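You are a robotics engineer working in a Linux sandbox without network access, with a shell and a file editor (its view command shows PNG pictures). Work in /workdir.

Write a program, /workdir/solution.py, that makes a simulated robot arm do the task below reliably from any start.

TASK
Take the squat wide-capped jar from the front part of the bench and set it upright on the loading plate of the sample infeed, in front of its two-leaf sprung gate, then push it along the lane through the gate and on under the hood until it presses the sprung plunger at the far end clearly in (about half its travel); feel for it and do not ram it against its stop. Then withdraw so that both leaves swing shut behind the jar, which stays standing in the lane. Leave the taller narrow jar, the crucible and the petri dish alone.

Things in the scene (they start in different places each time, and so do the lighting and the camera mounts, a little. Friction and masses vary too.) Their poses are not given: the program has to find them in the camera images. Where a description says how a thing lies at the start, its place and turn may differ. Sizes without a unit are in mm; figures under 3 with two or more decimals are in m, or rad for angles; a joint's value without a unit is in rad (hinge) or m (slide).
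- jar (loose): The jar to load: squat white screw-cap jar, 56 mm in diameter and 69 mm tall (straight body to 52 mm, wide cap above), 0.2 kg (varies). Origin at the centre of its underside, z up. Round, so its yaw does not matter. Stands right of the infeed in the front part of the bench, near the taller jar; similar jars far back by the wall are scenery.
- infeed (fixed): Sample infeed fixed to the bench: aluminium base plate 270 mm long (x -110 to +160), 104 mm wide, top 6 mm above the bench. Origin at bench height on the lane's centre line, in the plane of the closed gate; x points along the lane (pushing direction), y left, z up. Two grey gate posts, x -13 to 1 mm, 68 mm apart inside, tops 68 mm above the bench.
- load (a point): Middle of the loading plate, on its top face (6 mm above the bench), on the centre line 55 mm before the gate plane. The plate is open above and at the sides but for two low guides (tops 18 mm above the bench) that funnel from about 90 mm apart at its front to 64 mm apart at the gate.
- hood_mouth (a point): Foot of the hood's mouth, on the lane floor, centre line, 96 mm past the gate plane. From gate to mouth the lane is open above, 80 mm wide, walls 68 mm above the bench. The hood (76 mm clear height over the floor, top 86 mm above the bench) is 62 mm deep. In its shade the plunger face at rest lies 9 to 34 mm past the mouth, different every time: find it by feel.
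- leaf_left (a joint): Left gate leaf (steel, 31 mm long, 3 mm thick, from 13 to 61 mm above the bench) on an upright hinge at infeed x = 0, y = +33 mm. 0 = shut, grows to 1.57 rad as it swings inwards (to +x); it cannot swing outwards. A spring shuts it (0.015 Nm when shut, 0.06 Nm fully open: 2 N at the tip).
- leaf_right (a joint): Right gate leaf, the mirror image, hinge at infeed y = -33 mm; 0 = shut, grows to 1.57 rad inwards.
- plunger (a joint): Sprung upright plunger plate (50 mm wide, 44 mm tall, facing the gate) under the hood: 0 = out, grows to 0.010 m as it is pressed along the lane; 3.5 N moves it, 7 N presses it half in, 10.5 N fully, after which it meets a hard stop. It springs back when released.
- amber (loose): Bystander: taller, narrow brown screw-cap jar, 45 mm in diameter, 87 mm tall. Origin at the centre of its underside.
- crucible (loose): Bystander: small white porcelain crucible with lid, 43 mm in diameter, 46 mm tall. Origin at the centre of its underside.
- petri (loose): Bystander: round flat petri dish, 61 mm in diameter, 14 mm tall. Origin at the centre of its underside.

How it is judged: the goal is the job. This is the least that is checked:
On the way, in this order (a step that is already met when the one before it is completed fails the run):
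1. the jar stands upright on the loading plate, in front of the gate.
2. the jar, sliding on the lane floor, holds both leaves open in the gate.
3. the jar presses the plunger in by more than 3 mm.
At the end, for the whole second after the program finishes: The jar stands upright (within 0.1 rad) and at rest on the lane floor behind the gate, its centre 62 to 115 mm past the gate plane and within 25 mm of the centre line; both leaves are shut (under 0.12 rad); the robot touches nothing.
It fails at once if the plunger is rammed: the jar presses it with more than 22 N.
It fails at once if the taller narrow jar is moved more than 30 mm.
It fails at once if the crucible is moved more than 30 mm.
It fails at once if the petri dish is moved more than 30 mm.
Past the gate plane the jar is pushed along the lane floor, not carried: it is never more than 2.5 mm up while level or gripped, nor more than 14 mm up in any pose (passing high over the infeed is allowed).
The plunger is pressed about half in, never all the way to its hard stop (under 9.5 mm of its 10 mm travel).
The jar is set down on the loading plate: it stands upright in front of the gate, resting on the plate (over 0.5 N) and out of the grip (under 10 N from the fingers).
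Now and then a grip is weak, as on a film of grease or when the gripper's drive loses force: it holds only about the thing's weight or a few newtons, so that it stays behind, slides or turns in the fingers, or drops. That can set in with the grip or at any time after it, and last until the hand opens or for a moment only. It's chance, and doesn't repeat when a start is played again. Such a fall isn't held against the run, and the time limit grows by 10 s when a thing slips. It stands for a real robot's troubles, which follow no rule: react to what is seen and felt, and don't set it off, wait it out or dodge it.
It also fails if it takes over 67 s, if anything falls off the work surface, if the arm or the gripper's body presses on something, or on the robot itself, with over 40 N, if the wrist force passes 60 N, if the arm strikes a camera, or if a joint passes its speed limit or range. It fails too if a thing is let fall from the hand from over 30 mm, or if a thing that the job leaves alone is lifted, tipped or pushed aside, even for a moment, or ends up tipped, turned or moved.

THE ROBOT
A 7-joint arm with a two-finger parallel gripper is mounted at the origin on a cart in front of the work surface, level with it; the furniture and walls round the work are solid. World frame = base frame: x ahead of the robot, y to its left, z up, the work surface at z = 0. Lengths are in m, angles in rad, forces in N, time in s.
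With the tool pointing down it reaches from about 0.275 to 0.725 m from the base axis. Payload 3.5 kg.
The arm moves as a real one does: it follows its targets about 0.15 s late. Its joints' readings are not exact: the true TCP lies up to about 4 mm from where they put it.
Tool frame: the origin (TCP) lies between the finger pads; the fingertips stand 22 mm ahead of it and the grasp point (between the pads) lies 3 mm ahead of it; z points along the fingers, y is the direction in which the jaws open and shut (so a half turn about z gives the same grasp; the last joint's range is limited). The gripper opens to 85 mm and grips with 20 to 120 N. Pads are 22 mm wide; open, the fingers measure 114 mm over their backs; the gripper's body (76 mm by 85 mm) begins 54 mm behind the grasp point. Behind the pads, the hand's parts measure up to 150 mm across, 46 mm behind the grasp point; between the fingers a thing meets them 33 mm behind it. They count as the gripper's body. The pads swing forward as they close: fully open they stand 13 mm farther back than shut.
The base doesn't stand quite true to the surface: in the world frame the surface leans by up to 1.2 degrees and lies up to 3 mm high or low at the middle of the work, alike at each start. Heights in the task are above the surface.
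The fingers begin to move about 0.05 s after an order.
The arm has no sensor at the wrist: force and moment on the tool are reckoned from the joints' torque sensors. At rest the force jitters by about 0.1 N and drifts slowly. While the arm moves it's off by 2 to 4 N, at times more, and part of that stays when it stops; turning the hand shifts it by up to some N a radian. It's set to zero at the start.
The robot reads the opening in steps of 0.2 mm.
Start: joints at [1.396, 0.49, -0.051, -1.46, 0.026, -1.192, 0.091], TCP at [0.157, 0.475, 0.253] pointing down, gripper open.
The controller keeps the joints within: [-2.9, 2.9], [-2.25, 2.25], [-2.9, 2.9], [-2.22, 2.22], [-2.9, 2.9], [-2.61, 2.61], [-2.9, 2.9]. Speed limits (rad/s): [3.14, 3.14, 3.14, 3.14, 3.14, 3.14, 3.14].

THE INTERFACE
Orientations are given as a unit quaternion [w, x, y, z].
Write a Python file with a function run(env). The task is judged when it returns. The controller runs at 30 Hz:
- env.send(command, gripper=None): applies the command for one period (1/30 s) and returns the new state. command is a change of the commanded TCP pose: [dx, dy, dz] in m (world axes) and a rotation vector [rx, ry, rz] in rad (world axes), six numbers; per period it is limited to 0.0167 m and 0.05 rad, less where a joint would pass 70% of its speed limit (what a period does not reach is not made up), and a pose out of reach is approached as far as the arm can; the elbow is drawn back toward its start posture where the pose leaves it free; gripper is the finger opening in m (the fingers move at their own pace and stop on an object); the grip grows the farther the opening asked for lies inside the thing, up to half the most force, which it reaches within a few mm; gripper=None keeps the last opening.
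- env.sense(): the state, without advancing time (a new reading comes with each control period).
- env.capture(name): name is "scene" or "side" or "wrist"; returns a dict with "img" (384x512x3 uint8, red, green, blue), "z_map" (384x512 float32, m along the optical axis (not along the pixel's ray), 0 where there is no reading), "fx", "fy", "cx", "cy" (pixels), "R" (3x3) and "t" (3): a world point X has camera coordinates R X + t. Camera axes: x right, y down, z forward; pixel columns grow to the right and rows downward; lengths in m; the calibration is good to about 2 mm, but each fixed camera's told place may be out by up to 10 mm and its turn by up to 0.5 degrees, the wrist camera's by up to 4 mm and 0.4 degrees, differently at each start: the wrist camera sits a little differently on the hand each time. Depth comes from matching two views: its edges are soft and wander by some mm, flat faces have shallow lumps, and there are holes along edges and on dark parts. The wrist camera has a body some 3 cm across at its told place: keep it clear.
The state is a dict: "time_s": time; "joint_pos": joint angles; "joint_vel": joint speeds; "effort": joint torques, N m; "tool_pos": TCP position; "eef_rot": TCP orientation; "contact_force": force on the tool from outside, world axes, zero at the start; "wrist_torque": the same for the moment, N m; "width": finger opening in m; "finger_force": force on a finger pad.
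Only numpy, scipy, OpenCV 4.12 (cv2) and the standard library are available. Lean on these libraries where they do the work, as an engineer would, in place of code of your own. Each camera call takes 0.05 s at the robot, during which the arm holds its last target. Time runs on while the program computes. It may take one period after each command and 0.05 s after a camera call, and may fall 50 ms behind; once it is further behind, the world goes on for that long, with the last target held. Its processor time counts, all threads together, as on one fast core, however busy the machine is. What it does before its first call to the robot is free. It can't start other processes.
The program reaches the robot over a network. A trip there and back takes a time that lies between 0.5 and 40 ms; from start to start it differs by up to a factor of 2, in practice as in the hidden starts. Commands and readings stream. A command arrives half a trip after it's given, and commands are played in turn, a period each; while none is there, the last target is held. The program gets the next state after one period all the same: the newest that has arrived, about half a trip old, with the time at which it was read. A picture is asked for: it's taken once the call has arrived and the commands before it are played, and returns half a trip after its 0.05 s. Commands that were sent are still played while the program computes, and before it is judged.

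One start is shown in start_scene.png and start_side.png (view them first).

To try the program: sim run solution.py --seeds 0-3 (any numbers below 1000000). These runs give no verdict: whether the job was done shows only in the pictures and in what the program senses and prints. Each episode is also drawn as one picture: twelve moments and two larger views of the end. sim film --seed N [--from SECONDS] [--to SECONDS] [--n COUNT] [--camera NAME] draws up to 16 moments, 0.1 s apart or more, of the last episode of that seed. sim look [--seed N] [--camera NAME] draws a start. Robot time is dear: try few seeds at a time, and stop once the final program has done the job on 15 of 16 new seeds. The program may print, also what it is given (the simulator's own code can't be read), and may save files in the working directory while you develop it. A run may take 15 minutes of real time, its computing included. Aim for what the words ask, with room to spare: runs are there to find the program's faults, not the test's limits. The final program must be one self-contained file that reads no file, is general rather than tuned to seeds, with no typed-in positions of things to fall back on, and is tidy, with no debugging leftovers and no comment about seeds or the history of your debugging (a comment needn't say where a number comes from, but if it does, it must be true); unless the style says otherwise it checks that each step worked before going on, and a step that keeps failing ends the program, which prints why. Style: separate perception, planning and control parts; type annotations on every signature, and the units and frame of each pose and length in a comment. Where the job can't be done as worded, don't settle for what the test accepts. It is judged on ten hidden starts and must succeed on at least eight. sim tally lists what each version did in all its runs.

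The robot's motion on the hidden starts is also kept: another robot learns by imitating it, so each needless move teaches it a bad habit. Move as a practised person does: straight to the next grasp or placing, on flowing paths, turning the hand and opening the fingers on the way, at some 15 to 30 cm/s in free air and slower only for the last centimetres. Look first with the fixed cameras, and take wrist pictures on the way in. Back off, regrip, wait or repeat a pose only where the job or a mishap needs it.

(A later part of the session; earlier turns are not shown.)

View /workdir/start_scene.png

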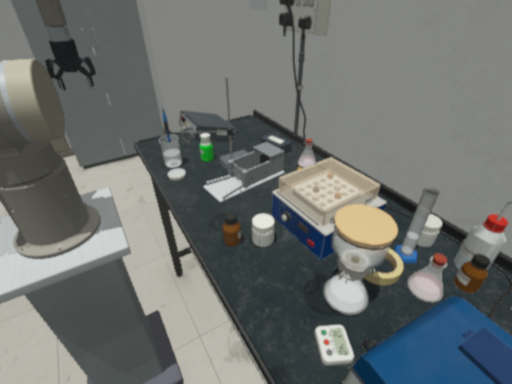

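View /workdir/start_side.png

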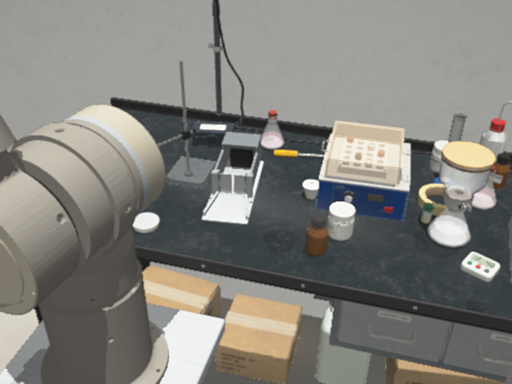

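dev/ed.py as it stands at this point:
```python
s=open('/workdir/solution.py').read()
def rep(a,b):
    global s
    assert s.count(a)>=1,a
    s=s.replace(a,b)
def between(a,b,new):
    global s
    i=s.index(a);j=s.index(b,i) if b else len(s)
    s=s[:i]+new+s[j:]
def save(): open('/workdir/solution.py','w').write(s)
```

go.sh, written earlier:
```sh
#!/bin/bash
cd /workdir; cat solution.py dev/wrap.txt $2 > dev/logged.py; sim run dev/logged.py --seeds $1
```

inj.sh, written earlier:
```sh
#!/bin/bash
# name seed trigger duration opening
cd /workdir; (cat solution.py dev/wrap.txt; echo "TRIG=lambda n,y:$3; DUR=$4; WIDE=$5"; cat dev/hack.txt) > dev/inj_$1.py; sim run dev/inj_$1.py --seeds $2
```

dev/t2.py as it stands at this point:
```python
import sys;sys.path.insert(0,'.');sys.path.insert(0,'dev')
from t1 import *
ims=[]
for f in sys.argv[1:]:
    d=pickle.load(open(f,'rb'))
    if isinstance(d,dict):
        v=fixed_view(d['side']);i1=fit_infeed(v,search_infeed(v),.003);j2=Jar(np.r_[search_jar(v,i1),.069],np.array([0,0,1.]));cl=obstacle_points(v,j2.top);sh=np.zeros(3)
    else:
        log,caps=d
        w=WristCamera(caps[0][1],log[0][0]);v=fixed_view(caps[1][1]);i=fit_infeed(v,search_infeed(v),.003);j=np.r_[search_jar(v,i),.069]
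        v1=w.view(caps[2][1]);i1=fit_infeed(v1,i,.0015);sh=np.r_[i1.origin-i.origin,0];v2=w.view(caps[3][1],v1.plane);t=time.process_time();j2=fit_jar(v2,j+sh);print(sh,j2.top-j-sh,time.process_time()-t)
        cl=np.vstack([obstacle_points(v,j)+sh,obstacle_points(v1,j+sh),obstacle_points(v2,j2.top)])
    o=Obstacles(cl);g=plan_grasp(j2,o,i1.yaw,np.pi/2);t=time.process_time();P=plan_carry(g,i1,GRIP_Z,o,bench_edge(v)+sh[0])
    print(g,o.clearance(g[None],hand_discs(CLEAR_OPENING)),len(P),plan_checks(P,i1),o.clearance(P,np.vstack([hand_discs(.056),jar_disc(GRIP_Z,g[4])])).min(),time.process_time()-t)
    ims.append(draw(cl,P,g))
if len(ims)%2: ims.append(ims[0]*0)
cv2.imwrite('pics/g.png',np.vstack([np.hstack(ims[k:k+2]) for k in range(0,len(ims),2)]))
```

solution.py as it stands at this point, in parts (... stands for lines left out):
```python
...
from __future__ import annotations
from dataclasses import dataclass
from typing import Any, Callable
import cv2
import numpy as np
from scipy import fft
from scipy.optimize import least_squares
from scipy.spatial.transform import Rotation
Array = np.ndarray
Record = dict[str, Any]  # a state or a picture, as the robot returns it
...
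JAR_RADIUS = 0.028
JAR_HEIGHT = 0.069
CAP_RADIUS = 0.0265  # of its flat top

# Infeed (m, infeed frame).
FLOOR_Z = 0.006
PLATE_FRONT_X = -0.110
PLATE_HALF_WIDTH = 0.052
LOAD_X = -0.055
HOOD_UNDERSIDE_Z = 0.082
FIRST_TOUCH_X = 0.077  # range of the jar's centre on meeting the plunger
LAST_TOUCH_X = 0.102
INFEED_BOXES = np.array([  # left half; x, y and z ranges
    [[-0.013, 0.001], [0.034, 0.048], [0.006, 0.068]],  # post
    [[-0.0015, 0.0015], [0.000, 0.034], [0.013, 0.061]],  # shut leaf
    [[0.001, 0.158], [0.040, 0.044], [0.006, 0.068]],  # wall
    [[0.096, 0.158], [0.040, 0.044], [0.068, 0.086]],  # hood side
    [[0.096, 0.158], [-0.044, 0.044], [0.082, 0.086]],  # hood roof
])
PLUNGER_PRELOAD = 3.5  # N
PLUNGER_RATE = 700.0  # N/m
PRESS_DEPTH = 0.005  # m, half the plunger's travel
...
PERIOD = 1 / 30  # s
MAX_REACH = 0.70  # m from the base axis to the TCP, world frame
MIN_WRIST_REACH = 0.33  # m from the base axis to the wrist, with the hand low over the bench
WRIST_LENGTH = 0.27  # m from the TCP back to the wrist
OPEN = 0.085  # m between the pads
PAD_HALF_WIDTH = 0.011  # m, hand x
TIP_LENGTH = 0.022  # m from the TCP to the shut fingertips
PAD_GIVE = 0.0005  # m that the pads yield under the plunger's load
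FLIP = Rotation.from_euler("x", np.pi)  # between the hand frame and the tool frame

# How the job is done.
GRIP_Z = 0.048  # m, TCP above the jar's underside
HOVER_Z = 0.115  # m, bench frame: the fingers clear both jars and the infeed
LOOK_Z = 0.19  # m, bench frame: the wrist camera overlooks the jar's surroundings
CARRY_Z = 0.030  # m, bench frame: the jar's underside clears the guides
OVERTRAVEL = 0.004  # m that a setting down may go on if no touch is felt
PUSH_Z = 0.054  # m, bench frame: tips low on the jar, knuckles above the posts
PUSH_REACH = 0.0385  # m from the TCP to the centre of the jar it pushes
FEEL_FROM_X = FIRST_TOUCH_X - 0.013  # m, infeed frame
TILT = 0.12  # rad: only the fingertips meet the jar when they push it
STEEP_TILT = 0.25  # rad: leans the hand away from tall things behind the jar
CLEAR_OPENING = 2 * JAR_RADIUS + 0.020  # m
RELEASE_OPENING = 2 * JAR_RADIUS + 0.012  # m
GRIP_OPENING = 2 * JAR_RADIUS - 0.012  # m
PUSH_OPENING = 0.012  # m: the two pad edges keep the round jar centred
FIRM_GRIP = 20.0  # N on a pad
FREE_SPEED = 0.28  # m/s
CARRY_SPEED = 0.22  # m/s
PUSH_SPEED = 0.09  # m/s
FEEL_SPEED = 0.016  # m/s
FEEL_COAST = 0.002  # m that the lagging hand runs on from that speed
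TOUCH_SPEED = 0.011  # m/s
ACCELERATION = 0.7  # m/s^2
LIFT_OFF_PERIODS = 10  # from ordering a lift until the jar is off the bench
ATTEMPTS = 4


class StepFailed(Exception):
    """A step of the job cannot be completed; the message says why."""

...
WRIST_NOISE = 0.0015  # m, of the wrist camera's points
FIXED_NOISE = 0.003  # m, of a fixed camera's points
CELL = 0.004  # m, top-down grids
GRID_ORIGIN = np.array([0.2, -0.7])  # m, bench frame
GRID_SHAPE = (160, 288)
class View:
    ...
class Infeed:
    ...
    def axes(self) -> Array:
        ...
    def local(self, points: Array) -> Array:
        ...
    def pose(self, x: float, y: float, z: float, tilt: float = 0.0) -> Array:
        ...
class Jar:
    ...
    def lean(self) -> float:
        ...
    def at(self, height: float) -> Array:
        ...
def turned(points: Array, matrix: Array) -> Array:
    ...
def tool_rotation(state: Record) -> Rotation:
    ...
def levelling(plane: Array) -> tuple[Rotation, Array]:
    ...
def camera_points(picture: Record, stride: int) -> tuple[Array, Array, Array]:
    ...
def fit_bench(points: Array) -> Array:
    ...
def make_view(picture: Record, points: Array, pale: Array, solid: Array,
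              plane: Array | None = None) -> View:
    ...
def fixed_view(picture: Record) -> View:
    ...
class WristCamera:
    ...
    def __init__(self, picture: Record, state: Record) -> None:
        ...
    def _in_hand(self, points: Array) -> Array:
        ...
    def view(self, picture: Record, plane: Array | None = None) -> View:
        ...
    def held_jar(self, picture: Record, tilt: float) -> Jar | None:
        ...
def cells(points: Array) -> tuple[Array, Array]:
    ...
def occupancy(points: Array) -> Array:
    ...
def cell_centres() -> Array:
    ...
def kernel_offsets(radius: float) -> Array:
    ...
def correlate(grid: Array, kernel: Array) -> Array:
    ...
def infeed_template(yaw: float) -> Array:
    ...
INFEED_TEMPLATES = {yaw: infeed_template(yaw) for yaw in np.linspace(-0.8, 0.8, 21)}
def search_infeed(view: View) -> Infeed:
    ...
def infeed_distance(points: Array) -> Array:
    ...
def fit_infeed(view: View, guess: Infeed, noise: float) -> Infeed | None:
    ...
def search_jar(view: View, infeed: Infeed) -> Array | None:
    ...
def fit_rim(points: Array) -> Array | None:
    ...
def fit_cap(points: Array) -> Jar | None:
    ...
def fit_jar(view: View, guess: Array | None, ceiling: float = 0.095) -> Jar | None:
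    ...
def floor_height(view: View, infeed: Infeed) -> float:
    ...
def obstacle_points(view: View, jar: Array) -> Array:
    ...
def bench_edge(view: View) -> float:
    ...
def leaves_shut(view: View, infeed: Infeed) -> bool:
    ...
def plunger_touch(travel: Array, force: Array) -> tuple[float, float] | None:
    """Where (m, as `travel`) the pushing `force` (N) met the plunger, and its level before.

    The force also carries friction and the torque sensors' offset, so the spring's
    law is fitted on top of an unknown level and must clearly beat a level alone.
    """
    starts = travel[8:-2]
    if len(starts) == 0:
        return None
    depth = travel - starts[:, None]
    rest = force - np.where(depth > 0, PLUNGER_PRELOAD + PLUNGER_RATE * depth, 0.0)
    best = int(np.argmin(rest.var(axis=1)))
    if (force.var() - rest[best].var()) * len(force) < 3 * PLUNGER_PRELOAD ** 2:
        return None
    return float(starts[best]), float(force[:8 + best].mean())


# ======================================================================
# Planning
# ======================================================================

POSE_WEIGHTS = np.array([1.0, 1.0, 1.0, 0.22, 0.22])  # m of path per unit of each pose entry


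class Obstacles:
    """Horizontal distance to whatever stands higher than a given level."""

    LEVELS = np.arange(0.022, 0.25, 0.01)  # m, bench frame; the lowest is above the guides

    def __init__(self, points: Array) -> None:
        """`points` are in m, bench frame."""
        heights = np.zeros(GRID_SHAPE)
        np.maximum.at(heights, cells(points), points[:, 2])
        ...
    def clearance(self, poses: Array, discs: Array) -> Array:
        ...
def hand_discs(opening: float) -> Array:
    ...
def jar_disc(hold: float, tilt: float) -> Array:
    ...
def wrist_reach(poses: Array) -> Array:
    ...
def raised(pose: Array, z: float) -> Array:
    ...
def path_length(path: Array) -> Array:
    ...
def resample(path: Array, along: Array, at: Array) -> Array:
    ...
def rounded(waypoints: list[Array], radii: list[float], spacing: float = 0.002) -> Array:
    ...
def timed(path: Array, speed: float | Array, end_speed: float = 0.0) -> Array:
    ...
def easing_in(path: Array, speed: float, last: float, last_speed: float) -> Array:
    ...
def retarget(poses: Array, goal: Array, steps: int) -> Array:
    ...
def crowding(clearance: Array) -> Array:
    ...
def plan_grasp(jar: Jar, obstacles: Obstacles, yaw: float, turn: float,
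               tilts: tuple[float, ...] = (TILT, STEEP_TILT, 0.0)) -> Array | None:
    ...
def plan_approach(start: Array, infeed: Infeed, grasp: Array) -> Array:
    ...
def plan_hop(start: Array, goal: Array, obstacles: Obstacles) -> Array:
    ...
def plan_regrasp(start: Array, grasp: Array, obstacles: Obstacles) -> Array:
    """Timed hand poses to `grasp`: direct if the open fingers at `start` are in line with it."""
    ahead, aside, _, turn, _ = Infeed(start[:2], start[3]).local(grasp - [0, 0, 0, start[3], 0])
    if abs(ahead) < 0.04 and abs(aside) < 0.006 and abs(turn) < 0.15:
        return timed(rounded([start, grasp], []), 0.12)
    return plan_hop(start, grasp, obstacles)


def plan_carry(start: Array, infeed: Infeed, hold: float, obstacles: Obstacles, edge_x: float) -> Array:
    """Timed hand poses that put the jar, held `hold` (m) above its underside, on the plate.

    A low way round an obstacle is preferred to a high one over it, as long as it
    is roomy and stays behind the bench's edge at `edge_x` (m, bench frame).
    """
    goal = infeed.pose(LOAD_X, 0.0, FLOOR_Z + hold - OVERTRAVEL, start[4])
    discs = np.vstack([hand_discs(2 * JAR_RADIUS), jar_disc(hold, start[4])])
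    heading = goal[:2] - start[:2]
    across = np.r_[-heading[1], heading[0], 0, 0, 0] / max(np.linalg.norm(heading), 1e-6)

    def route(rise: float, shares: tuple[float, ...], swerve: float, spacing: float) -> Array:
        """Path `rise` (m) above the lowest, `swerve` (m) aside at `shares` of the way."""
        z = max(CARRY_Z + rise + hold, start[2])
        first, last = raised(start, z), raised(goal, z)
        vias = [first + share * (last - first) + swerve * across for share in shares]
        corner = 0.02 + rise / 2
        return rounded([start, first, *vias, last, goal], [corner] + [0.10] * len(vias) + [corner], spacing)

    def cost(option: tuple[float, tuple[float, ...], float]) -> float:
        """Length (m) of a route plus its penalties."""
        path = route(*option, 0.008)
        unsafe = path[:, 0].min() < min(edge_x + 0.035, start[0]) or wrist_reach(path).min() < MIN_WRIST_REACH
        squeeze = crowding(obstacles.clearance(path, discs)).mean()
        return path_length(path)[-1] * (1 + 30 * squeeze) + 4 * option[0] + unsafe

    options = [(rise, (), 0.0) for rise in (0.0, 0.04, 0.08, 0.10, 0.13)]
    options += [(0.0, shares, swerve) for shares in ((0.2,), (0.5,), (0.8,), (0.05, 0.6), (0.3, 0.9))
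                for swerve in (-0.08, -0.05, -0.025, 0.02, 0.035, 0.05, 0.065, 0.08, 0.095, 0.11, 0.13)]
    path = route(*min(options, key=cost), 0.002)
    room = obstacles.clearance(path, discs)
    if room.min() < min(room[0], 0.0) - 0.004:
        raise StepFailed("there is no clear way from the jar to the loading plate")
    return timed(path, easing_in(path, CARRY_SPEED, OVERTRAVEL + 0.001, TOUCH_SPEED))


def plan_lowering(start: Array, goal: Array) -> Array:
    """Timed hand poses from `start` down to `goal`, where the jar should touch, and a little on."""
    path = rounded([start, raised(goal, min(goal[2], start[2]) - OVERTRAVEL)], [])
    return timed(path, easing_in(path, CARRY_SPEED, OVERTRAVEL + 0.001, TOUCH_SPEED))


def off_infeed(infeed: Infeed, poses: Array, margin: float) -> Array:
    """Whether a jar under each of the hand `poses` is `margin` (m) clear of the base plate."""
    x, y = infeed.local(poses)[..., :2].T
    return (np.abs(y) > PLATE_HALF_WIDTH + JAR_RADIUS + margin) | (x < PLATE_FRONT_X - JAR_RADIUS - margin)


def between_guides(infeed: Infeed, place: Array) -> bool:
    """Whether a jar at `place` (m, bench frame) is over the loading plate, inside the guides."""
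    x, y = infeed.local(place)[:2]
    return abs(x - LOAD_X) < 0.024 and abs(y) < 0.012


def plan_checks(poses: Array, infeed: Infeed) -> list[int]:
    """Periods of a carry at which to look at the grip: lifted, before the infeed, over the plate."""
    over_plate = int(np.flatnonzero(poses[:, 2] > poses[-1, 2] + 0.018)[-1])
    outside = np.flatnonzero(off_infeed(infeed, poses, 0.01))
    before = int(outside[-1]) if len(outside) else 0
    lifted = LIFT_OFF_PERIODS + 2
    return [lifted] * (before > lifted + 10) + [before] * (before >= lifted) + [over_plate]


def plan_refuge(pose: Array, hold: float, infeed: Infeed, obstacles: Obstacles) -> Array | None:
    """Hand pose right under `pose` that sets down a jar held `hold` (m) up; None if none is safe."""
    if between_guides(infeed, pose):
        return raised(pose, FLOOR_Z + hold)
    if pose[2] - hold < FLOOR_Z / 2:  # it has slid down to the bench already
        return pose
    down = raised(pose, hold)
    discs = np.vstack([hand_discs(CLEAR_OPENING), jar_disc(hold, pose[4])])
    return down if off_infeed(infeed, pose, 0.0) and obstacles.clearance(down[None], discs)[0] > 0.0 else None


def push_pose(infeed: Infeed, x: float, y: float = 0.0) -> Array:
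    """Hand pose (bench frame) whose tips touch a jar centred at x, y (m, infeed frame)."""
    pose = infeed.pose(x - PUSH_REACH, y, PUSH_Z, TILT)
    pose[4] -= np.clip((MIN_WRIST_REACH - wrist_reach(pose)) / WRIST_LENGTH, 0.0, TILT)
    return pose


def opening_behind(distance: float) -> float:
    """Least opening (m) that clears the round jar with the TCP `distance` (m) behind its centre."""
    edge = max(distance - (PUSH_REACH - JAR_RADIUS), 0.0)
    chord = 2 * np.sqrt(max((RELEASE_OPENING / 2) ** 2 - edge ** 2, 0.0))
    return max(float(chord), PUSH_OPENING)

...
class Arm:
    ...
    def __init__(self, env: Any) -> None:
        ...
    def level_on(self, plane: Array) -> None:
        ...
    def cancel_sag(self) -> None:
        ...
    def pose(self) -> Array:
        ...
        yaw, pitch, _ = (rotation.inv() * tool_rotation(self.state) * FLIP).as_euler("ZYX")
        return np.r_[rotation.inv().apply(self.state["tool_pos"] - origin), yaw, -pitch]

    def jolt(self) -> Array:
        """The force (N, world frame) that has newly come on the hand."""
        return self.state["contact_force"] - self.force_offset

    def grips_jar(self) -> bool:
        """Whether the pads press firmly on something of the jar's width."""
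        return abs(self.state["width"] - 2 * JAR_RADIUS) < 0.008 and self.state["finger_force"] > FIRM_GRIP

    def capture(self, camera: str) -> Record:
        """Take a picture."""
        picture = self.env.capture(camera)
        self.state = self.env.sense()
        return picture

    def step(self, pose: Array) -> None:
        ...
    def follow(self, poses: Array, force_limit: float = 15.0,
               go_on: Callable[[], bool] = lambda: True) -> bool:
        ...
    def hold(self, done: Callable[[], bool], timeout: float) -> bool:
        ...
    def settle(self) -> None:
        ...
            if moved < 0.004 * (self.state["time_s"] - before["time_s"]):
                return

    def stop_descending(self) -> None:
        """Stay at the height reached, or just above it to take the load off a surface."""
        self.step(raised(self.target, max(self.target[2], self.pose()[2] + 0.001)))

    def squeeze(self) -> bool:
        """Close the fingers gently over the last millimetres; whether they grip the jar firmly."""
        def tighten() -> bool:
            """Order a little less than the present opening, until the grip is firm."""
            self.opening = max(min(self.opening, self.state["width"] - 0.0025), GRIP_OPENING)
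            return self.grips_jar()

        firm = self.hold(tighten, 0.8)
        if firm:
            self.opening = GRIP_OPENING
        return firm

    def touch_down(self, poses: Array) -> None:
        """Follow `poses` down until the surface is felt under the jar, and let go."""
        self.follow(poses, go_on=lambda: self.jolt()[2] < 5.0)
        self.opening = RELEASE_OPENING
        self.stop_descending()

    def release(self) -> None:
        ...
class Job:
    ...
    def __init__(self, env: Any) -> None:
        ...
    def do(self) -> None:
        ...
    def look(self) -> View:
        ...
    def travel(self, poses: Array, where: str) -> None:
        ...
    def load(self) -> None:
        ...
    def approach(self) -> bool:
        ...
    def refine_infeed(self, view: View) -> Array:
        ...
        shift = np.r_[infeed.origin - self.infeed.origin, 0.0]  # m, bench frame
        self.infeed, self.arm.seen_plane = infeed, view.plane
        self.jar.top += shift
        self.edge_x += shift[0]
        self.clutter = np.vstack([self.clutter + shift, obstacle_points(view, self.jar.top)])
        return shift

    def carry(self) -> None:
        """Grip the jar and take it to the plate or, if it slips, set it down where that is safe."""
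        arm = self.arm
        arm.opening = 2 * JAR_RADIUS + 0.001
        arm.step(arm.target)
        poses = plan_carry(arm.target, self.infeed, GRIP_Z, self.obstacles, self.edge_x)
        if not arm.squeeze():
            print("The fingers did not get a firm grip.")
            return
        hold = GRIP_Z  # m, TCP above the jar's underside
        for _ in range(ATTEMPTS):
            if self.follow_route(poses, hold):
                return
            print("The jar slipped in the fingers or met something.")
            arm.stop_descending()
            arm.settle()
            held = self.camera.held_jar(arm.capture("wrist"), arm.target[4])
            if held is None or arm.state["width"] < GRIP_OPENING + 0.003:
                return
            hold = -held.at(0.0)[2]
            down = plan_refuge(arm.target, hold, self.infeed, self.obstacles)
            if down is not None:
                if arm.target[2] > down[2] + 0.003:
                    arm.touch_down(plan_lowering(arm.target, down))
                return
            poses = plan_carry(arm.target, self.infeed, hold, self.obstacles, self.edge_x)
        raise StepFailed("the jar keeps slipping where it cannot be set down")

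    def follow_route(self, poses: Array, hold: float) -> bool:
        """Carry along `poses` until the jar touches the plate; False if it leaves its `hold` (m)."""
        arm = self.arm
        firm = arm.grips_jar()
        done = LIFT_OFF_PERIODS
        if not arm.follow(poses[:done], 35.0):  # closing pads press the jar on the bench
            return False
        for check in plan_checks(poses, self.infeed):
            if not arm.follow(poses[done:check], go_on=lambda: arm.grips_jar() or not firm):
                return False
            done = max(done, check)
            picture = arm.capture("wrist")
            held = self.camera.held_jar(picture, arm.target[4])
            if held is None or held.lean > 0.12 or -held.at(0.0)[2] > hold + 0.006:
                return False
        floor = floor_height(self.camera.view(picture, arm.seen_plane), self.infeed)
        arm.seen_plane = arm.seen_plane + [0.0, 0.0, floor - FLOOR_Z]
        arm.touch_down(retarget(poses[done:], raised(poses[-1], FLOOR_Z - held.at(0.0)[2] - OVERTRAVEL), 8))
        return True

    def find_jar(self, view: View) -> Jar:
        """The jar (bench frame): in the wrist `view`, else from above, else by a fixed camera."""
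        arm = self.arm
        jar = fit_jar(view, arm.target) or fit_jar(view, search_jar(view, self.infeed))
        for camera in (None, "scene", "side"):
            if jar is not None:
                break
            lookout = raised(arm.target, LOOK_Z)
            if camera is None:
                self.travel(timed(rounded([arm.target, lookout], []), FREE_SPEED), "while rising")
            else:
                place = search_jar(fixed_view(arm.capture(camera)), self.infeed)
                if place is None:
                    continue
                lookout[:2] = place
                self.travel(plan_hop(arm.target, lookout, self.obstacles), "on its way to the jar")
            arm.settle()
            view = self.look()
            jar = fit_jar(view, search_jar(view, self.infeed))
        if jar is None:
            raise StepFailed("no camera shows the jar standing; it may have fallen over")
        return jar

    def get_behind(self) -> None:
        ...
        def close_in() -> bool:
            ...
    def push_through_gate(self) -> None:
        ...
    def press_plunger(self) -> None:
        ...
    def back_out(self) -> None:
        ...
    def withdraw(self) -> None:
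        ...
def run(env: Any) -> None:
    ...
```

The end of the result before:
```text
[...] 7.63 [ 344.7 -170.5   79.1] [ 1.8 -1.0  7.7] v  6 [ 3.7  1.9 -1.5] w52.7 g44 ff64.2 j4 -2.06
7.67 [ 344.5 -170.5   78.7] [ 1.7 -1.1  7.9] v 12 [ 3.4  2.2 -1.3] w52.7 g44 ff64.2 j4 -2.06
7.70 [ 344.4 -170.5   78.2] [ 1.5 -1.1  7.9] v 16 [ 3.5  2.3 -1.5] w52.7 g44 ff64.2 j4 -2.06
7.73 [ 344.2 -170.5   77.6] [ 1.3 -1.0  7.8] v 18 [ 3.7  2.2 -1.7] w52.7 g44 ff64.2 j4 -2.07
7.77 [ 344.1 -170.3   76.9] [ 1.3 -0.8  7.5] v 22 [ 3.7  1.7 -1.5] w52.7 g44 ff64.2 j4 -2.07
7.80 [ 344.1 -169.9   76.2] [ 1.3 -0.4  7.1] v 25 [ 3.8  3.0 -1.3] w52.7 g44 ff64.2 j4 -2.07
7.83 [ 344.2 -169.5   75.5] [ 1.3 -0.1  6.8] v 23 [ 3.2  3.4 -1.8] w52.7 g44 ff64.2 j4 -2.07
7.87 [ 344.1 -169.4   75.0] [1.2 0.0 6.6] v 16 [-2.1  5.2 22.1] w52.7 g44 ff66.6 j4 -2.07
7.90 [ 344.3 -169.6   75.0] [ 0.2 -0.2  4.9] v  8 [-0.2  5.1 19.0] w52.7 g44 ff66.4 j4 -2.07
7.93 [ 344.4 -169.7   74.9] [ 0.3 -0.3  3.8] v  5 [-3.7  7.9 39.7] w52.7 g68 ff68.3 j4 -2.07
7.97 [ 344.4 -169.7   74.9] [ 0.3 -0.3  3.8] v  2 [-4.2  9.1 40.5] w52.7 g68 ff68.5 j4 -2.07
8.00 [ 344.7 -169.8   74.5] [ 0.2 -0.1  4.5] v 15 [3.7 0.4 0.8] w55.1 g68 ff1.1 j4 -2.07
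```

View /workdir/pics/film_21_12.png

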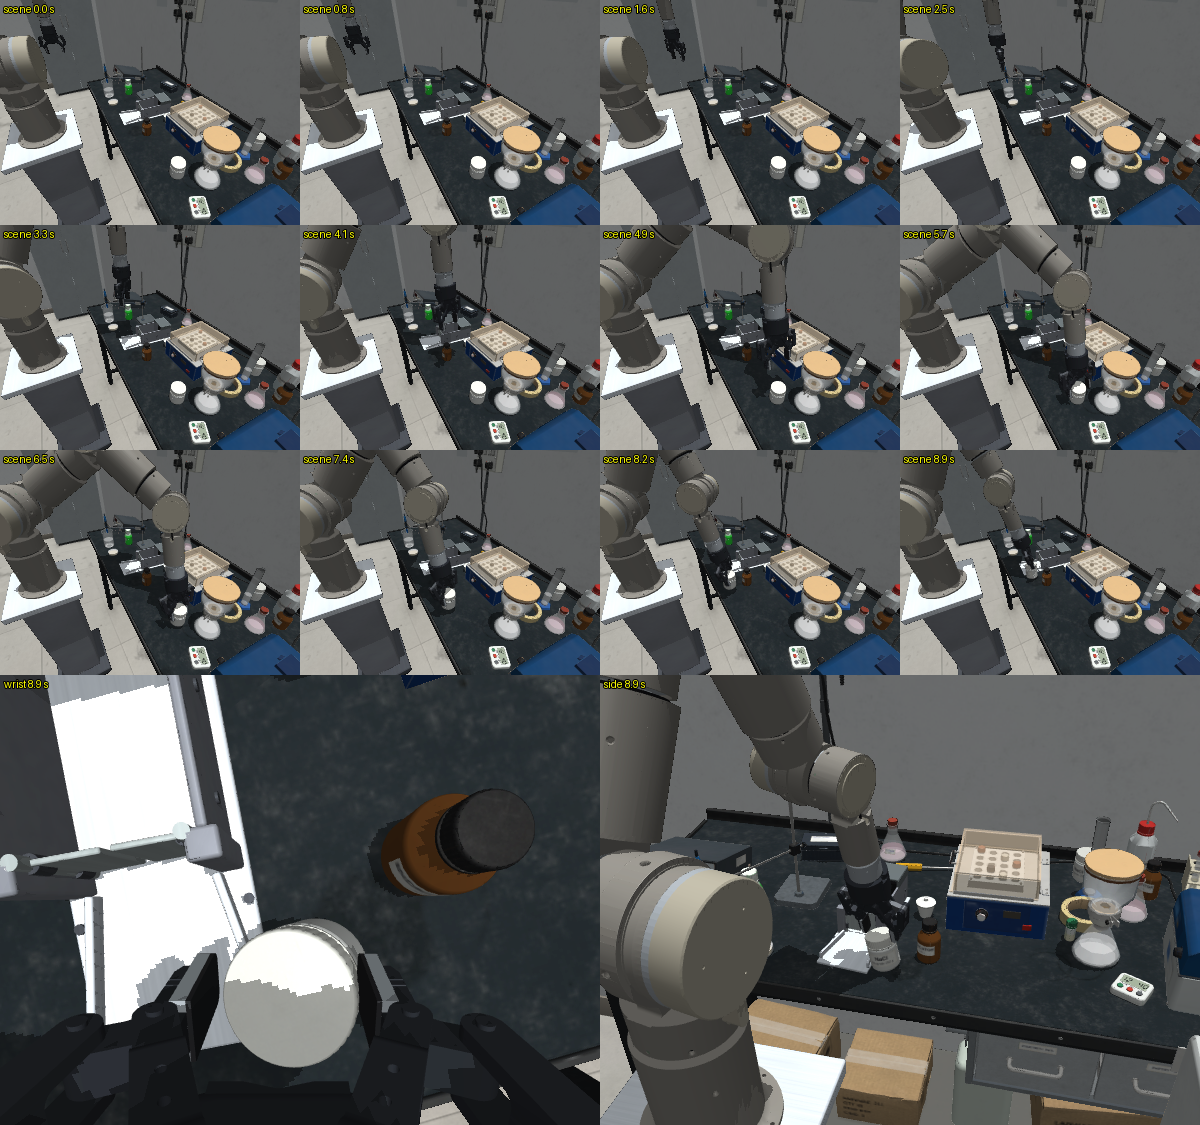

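```bash
cd /workdir; python3 - <<'E'
import pickle,glob,numpy as np
for f in sorted(glob.glob('data/r_224[2-6]*')):
    log,caps=pickle.load(open(f,'rb'))
    i=next(k for k,(s,c,g) in enumerate(log) if s['finger_force']>1)
    print(' | '.join('%.1f %.1f %.0f'%(g*1e3,s['width']*1e3,s['finger_force']) for s,c,g in log[i-5:i+6]))
E
cat > dev/grip.txt <<'E'
def _c(self):
    arm=self.arm
    for g in (56.5,55.5,55,54.5,54,53.5,53,52.5,52,53,54):
        arm.opening=g/1000
        for _ in range(9): arm.step(arm.target)
        print(g,round(arm.state['width']*1e3,1),round(arm.state['finger_force'],1),arm.jolt().round(1))
    for dz in (0.01,0.02,0.025,0.03,0.035):
        arm.opening=.066
        for _ in range(6): arm.step(arm.target)
        p=raised(arm.target,GRIP_Z+dz) ; arm.follow(timed(rounded([arm.target,p],[]),.1));arm.settle()
        out=[]
        for g in (55,54,53):
            arm.opening=g/1000
            for _ in range(9): arm.step(arm.target)
            out.append((g,round(arm.state['width']*1e3,1),round(arm.state['finger_force'],1)))
        print(dz,out,self.camera.held_jar(arm.capture('wrist'),arm.target[4]).at(0)[2])
    raise StepFailed('probe')
Job.carry=_c
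E
dev/go.sh 15 dev/grip.txt
```

```text
57.0 63.2 0 | 57.0 58.5 0 | 56.0 57.2 0 | 54.7 57.0 0 | 54.5 56.0 0 | 53.5 54.9 9 | 52.4 54.8 14 | 52.3 54.2 38 | 56.0 53.9 62 | 56.0 53.9 62 | 56.0 55.6 0
57.0 63.2 0 | 57.0 58.5 0 | 56.0 57.2 0 | 54.7 57.0 0 | 54.5 56.0 0 | 53.5 54.9 3 | 52.4 54.8 8 | 52.3 54.1 33 | 44.0 53.5 61 | 44.0 53.5 61 | 44.0 53.5 61
57.0 63.2 0 | 57.0 58.5 0 | 56.0 57.2 0 | 54.7 57.0 0 | 54.5 56.0 0 | 53.5 54.9 2 | 52.4 54.8 7 | 52.3 54.1 32 | 44.0 53.5 60 | 44.0 53.5 60 | 44.0 53.5 60
57.0 64.4 0 | 57.0 59.5 0 | 57.0 57.2 0 | 54.7 57.0 0 | 54.5 57.0 0 | 54.5 55.3 5 | 52.8 54.9 14 | 52.4 54.8 16 | 52.3 54.1 57 | 44.0 53.9 63 | 44.0 53.9 63
57.0 63.2 0 | 57.0 58.5 0 | 56.0 57.2 0 | 54.7 57.0 0 | 54.5 56.0 0 | 53.5 54.9 8 | 52.4 54.8 13 | 52.3 54.2 38 | 44.0 53.9 61 | 44.0 53.9 62 | 44.0 53.9 61
seed 15: ran (17.5 s, 0.06 s of it while the program computed)
  peaks (forces smoothed over 0.04 s; joint_speed as a share of its limit): {'wrist_N': 6.82, 'joint_speed': 0.22}
  printed:
    56.5 56.5 0.4 [ 0.3 -0.3  0.4]
    55.5 55.5 0.3 [ 0.5 -0.3  0.7]
    55 54.9 0.3 [ 0.  -0.4 -0.2]
    54.5 54.6 9.8 [-0.   0.5 -2. ]
    54 54.4 22.1 [-0.2 -0.  -0.6]
    53.5 54.1 34.9 [-0.   0.2  0.6]
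    53 53.9 48.8 [0.2 0.1 0.5]
    52.5 53.7 63.0 [0.  0.2 1.4]
    52 53.7 63.0 [0.1 0.  1.1]
    53 53.7 63.1 [0.  0.1 0.9]
    54 54.1 35.5 [ 0.1 -0.1 -0.6]
    0.01 [(55, 54.9, 0.3), (54, 54.4, 20.8), (53, 53.9, 46.1)] -0.055237434547820166
    0.02 [(55, 54.9, 0.0), (54, 54.2, 18.2), (53, 53.7, 39.9)] -0.06530282864528011
    0.025 [(55, 54.9, 0.2), (54, 54.2, 16.6), (53, 53.7, 36.4)] -0.07024988889725281
    0.03 [(55, 54.9, 0.2), (54, 54.2, 13.7), (53, 53.5, 30.8)] -0.07535918268375978
    0.035 [(55, 54.9, 0.2), (54, 54.2, 10.1), (53, 53.4, 23.6)] -0.08040807461695516
    Stopped: probe.
    /workdir/data/r_224851076.pkl end time 16.1917
seed 15 drawn, picture: /workdir/pics/film_24_15.png
1 run
```

```bash
cd /workdir; PYTHONPATH=dev python3 - <<'E'
from ed import *
rep("CARRY_Z = 0.030  # m, bench frame: the jar's underside clears the guides","CARRY_Z = 0.044  # m, bench frame, the jar's underside: should it drop, the fingers pass over it")
rep("GRIP_OPENING = 2 * JAR_RADIUS - 0.012  # m\n","GRIP_OPENING = 2 * JAR_RADIUS - 0.0019  # m: a light grip, which gives way if the jar is knocked\n")
rep("FIRM_GRIP = 20.0  # N on a pad\n","LEAST_GRIP = 12.0  # N on a pad\n")
rep("HOOD_UNDERSIDE_Z = 0.082\n","GUIDE_TOP_Z = 0.018\nHOOD_UNDERSIDE_Z = 0.082\n")
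between("    def grips_jar","    def capture","")
between("    def squeeze","    def touch_down",'''    def squeeze(self) -> bool:
        """Tighten the closing fingers until the pads press on the jar; whether they do."""
        def tighten() -> bool:
            """Order a little less while the fingers have arrived and the grip is too light."""
            gripped = self.state["finger_force"] > LEAST_GRIP
            if not gripped and self.state["width"] < GRIP_OPENING + 0.0006:
                self.opening -= 0.0001
            return gripped and self.state["width"] < 2 * JAR_RADIUS

        return self.hold(tighten, 1.0)

''')
between("def plan_checks","def plan_refuge","")
between("def plan_refuge","def push_pose",'''def plan_refuge(pose: Array, hold: float, infeed: Infeed, obstacles: Obstacles) -> Array | None:
    """Hand pose right under `pose` that sets down a jar held `hold` (m) up; None if none is safe."""
    if between_guides(infeed, pose):
        return raised(pose, FLOOR_Z + hold)
    down = raised(pose, hold)
    discs = np.vstack([hand_discs(RELEASE_OPENING), jar_disc(hold, pose[4])])
    if off_infeed(infeed, pose) and obstacles.clearance(down[None], discs)[0] > 0.0:
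        return down
    return pose if pose[2] - hold < GUIDE_TOP_Z - 0.005 else None  # too low to be taken any farther


def plan_crawl(start: Array, route: Array) -> Array:
    """Slow timed hand poses from `start` over the rest of `route`, without going down."""
    nearest = int(np.argmin(np.linalg.norm(route[:, :2] - start[:2], axis=1)))
    rest = [raised(pose, start[2]) for pose in [*route[nearest + 3::6], route[-1]]]
    return timed(rounded([start, *rest], [0.01] * (len(rest) - 1)), 0.06)


''')
between("def off_infeed","def between_guides",'''def off_infeed(infeed: Infeed, place: Array) -> bool:
    """Whether a jar at `place` (m, bench frame) is clear of the infeed's base plate."""
    x, y = infeed.local(place)[:2]
    return abs(y) > PLATE_HALF_WIDTH + JAR_RADIUS or x < PLATE_FRONT_X - JAR_RADIUS


''')
rep("def plan_carry(start: Array, infeed: Infeed, hold: float, obstacles","def plan_carry(start: Array, infeed: Infeed, obstacles")
rep('"""Timed hand poses that put the jar, held `hold` (m) above its underside, on the plate.','"""Timed hand poses that take the jar gripped at `start` down on to the loading plate.')
rep("    is roomy and stays behind the bench's edge at `edge_x` (m, bench frame).\n","    is roomy and stays behind the bench's edge at `edge_x` (m, bench frame).\n    Room is left for a jar that has slid down to the fingertips.\n")
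rep("FLOOR_Z + hold - OVERTRAVEL, start[4])","FLOOR_Z + GRIP_Z - OVERTRAVEL, start[4])")
rep("jar_disc(hold, start[4])])\n    heading","jar_disc(JAR_HEIGHT + TIP_LENGTH, start[4])])\n    heading")
rep("        z = max(CARRY_Z + rise + hold, start[2])\n","        z = CARRY_Z + rise + GRIP_Z\n")
rep("corner = 0.02 + rise / 2","corner = 0.028 + rise / 2")
rep("(0.0, 0.04, 0.08, 0.10, 0.13)]","(0.0, 0.05, 0.10, 0.13)]")
rep('''raised(goal, min(goal[2], start[2]) - OVERTRAVEL)], [])
    return timed(path, easing_in(path, CARRY_SPEED, OVERTRAVEL + 0.001, TOUCH_SPEED))''','''raised(goal, goal[2] - OVERTRAVEL)], [])
    return timed(path, easing_in(path, CARRY_SPEED, OVERTRAVEL + 0.005, TOUCH_SPEED))''')
between("    def carry(self)","    def find_jar",'''    def carry(self) -> None:
        """Grip the jar and take it to the plate or, if it slips, set it down where that is safe."""
        arm = self.arm
        arm.opening = GRIP_OPENING
        arm.step(arm.target)
        route = plan_carry(arm.target, self.infeed, self.obstacles, self.edge_x)
        if not arm.squeeze():
            print("The fingers did not get a grip on the jar.")
        elif not self.follow_route(route):
            print("The jar slipped in the fingers or met something.")
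            self.put_down(route)

    def follow_route(self, route: Array) -> bool:
        """Carry along the hand poses `route` until the jar touches the plate; False if it slips."""
        arm = self.arm
        if not arm.follow(route[:LIFT_OFF_PERIODS], 35.0):  # closing pads press the jar on the bench
            return False
        least = 0.7 * max(arm.state["finger_force"], LEAST_GRIP)  # N; it falls as the jar slides out
        over_plate = int(np.flatnonzero(route[:, 2] > route[-1, 2] + 0.028)[-1])
        if not arm.follow(route[LIFT_OFF_PERIODS:over_plate], go_on=lambda: arm.state["finger_force"] > least):
            return False
        picture = arm.capture("wrist")
        held = self.camera.held_jar(picture, arm.target[4])
        if held is None or held.lean > 0.12 or -held.at(0.0)[2] > GRIP_Z + 0.006:
            return False
        floor = floor_height(self.camera.view(picture, arm.seen_plane), self.infeed)
        arm.seen_plane = arm.seen_plane + [0.0, 0.0, floor - FLOOR_Z]
        goal = raised(route[-1], FLOOR_Z - held.at(0.0)[2] - OVERTRAVEL)
        arm.touch_down(retarget(route[over_plate:], goal, 8))
        return True

    def put_down(self, route: Array) -> None:
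        """Set a slipped jar down under the hand or, failing that, at the end of its `route`."""
        arm = self.arm
        for _ in range(2):
            arm.stop_descending()
            arm.settle()
            held = self.camera.held_jar(arm.capture("wrist"), arm.target[4])
            if held is None or held.top[2] < 0.003 - TIP_LENGTH:  # it has left the fingers
                return
            down = plan_refuge(arm.target, -held.at(0.0)[2], self.infeed, self.obstacles)
            if down is not None:
                if arm.target[2] > down[2] + 0.005:
                    arm.touch_down(plan_lowering(arm.target, down))
                return
            arm.follow(plan_crawl(arm.target, route), 10.0)
        raise StepFailed("the slipped jar cannot be set down safely")

''')
rep("LIFT_OFF_PERIODS = 10  #","LIFT_OFF_PERIODS = 8  #")
rep("HOVER_Z = 0.115  # m, bench frame: the fingers clear both jars and the infeed","HOVER_Z = 0.115  # m, bench frame: the fingers clear both jars and the infeed")
save()
E
sed -i 's/plan_carry(g,i1,GRIP_Z,o/plan_carry(g,i1,o/; s/plan_checks(P,i1),/P[:,2].max().round(3),/; s/jar_disc(GRIP_Z,g\[4\])/jar_disc(.091,g[4])/; s/for f in sys.argv\[1:\]:/for f in sys.argv[1:]:\n    print(f[-10:],end=" ")/' dev/t2.py
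python3 dev/t2.py data/r_224*  data/r_223808224.pkl  data/r_223327016.pkl data/r_223832944.pkl; python3 -c "
import cv2;i=cv2.imread('pics/g.png');h=i.shape[0]//430;a=(h+1)//2*430
import numpy as np;b=np.zeros_like(i[:a]);b[:len(i)-a]=i[a:];cv2.imwrite('pics/g.png',cv2.resize(np.hstack([i[:a],b]),None,fx=.65,fy=.65,interpolation=3))"
```

View /workdir/pics/g.png

```text
055884.pkl [-0.0012  0.0003  0.    ] [-0.0074 -0.0008  0.0025] 0.006982427999999707
[ 0.4391 -0.2484  0.0505 -0.1153  0.12  ] [0.0492] 77 0.092 0.02236279559135437 0.06314025499999998
056612.pkl [ 0.0012 -0.0095  0.    ] [0.0015 0.0015 0.0019] 0.009421212999999984
[ 0.3948 -0.2119  0.0499 -0.0887  0.12  ] [0.0655] 73 0.092 0.02000000151991844 0.06549212299999985
060517.pkl [ 0.0021 -0.003   0.    ] [0.0013 0.     0.0014] 0.006389508999999904
[ 0.4596 -0.319   0.0494 -0.3577  0.12  ] [0.0208] 83 0.092 0.019987595200538635 0.041954117999999596
076225.pkl [0.0068 0.0126 0.    ] [-0.002   0.0002  0.0016] 0.005318844000000045
[ 0.4207 -0.3872  0.0496  0.0691  0.12  ] [0.0487] 98 0.092 0.019937996685504913 0.04683283500000002
260982.pkl [ 0.0056 -0.011   0.    ] [-0.0065  0.0008  0.0035] 0.007814969999999644
[ 0.4111 -0.4904  0.0515  0.3835  0.12  ] [0.0212] 106 0.092 0.019937996685504913 0.06829293000000014
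341452.pkl [ 0.0006 -0.012   0.    ] [-0.0007 -0.0026  0.0045] 0.00496582599999984
[ 0.3961 -0.4145  0.0525 -0.1177  0.12  ] [0.0643] 101 0.092 0.010400001063942909 0.045083110000000204
418122.pkl [-0.0044 -0.0056  0.    ] [ 0.0008 -0.003   0.0009] 0.00459782600000036
[ 0.4165 -0.3527  0.0489 -0.3768  0.12  ] [0.024] 86 0.092 0.018362799763679504 0.04907423100000052
593624.pkl [0.0061 0.0021 0.    ] [0.0028 0.0015 0.0015] 0.0060336569999996925
[ 0.4569 -0.3806  0.0495 -0.1277  0.12  ] [0.0316] 105 0.092 0.0151503988802433 0.044782072000000284
684943.pkl [ 0.0018 -0.001   0.    ] [-0.0012 -0.0003  0.0041] 0.005524225999999466
[ 0.4366 -0.4414  0.0521  0.0958  0.12  ] [0.0232] 106 0.092 0.01593799975514412 0.05379296599999961
851076.pkl [0.0044 0.0011 0.    ] [ 0.0013 -0.0018  0.0016] 0.008409048999999946
[ 0.3976 -0.1806  0.0496  0.0822  0.12  ] [0.1082] 68 0.092 0.02157519954442978 0.04284829599999984
808224.pkl [-0.0046  0.0042  0.    ] [0.0016 0.0006 0.0048] 0.004876717999999336
[ 0.4009 -0.4794  0.0528  0.1727  0.12  ] [0.0212] 106 0.092 0.008000002175569534 0.048723562000000165
327016.pkl [ 0.0042 -0.0003  0.    ] [0.0028 0.0015 0.0044] 0.00519347899999989
[ 0.431  -0.3028  0.0524 -0.3999  0.12  ] [0.0216] 98 0.092 0.014362799108028412 0.04507227599999997
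832944.pkl [-0.0004  0.007   0.    ] [-0.0002  0.0042  0.0038] 0.00669811199999959
[ 0.4515 -0.461   0.0518 -0.0234  0.25  ] [0.0136] 101 0.092 0.014000002175569536 0.043799268999999974
```

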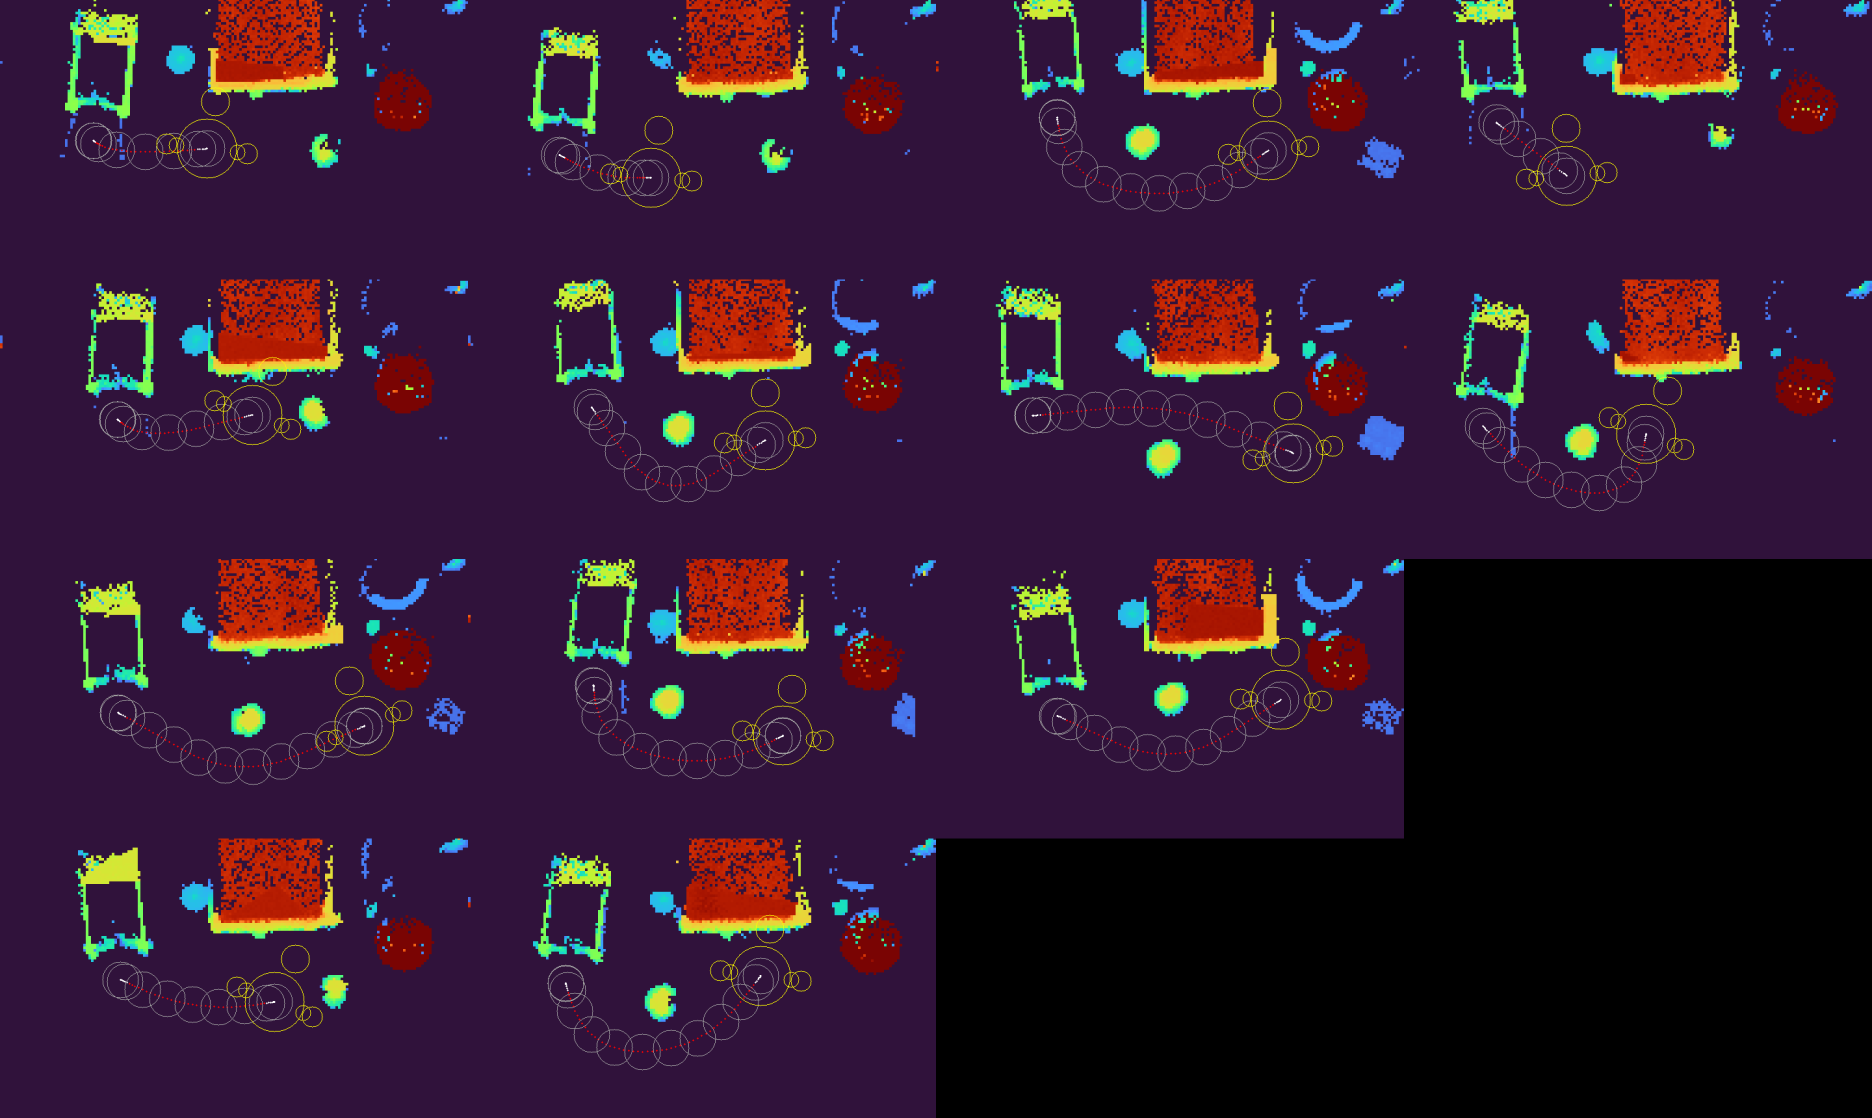

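```bash
cd /workdir; sed -i 's/LEVELS = np.arange(0.022, 0.25, 0.01)/LEVELS = np.arange(0.028, 0.25, 0.01)/' solution.py
python3 - <<'E'
s=open('dev/hack.txt').read()
s=s.replace("if abs(g-GRIP_OPENING)<1e-6:","if .045<g<.0545 and (S['n'] or s.log[-1][0]['finger_force']>12):")
s=s[:s.index("_send=")]
open('dev/hack.txt','w').write(s)
E
dev/inj.sh e 12 "y>-0.112" 999 0.0553; dev/inj.sh g 16 "y>-0.09" 999 0.0553;  dev/inj.sh h 17 "y>-0.065" 999 0.0553; dev/inj.sh a 18 "n>0" 999 0.0550
```

```text
seed 12: ran (21.47 s)
  peaks (forces smoothed over 0.04 s; joint_speed as a share of its limit): {'wrist_N': 17.64, 'joint_speed': 0.49}
  printed:
    inject at 8.2167 -0.11076334941589405
    The jar slipped in the fingers or met something.
    The jar is not on the loading plate yet: taking it again.
    Plunger felt with the jar at 85 mm, pressed 5.5 mm with 9.6 N.
    vision depth mm [5.1039 0.391  0.4737] lean 0.007
    Done: the jar stands 87 mm past the shut gate, +6 mm off the centre line.
    /workdir/data/r_225006165.pkl end time 20.1583
seed 12 drawn, picture: /workdir/pics/film_25_12.png
1 run
seed 16: ran (15.21 s, 0.07 s of it while the program computed)
  peaks (forces smoothed over 0.04 s; joint_speed as a share of its limit): {'wrist_N': 17.98, 'joint_speed': 0.22}
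  printed:
    inject at 5.7417 -0.0866929618965333
    The jar slipped in the fingers or met something.
    Plunger felt with the jar at 79 mm, pressed 5.4 mm with 6.9 N.
    vision depth mm [ 5.5051  0.1703 -0.0406] lean 0.004
    Done: the jar stands 79 mm past the shut gate, +2 mm off the centre line.
    /workdir/data/r_225082477.pkl end time 13.9
seed 16 drawn, picture: /workdir/pics/film_26_16.png
1 run
seed 17: ran (17.04 s, 0.07 s of it while the program computed)
  peaks (forces smoothed over 0.04 s; joint_speed as a share of its limit): {'wrist_N': 14.83, 'joint_speed': 0.33}
  printed:
    inject at 6.8167 -0.06321077670599458
    The jar slipped in the fingers or met something.
    Plunger felt with the jar at 83 mm, pressed 5.3 mm with 8.0 N.
    vision depth mm [ 5.7772  0.7329 -0.215 ] lean 0.004
    Done: the jar stands 83 mm past the shut gate, +1 mm off the centre line.
    /workdir/data/r_225187088.pkl end time 15.7333
seed 17 drawn, picture: /workdir/pics/film_27_17.png
1 run
seed 18: ran (20.44 s, 0.07 s of it while the program computed)
  peaks (forces smoothed over 0.04 s; joint_speed as a share of its limit): {'wrist_N': 15.67, 'joint_speed': 0.25}
  printed:
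    inject at 5.4417 -0.3708210709402913
    The jar slipped in the fingers or met something.
    The jar is not on the loading plate yet: taking it again.
    Plunger felt with the jar at 101 mm, pressed 5.1 mm with 7.0 N.
    vision depth mm [5.2505 1.0825 1.2369] lean 0.101
    Done: the jar stands 101 mm past the shut gate, +2 mm off the centre line.
    /workdir/data/r_225302018.pkl end time 19.1333
seed 18 drawn, picture: /workdir/pics/film_28_18.png
1 run
```

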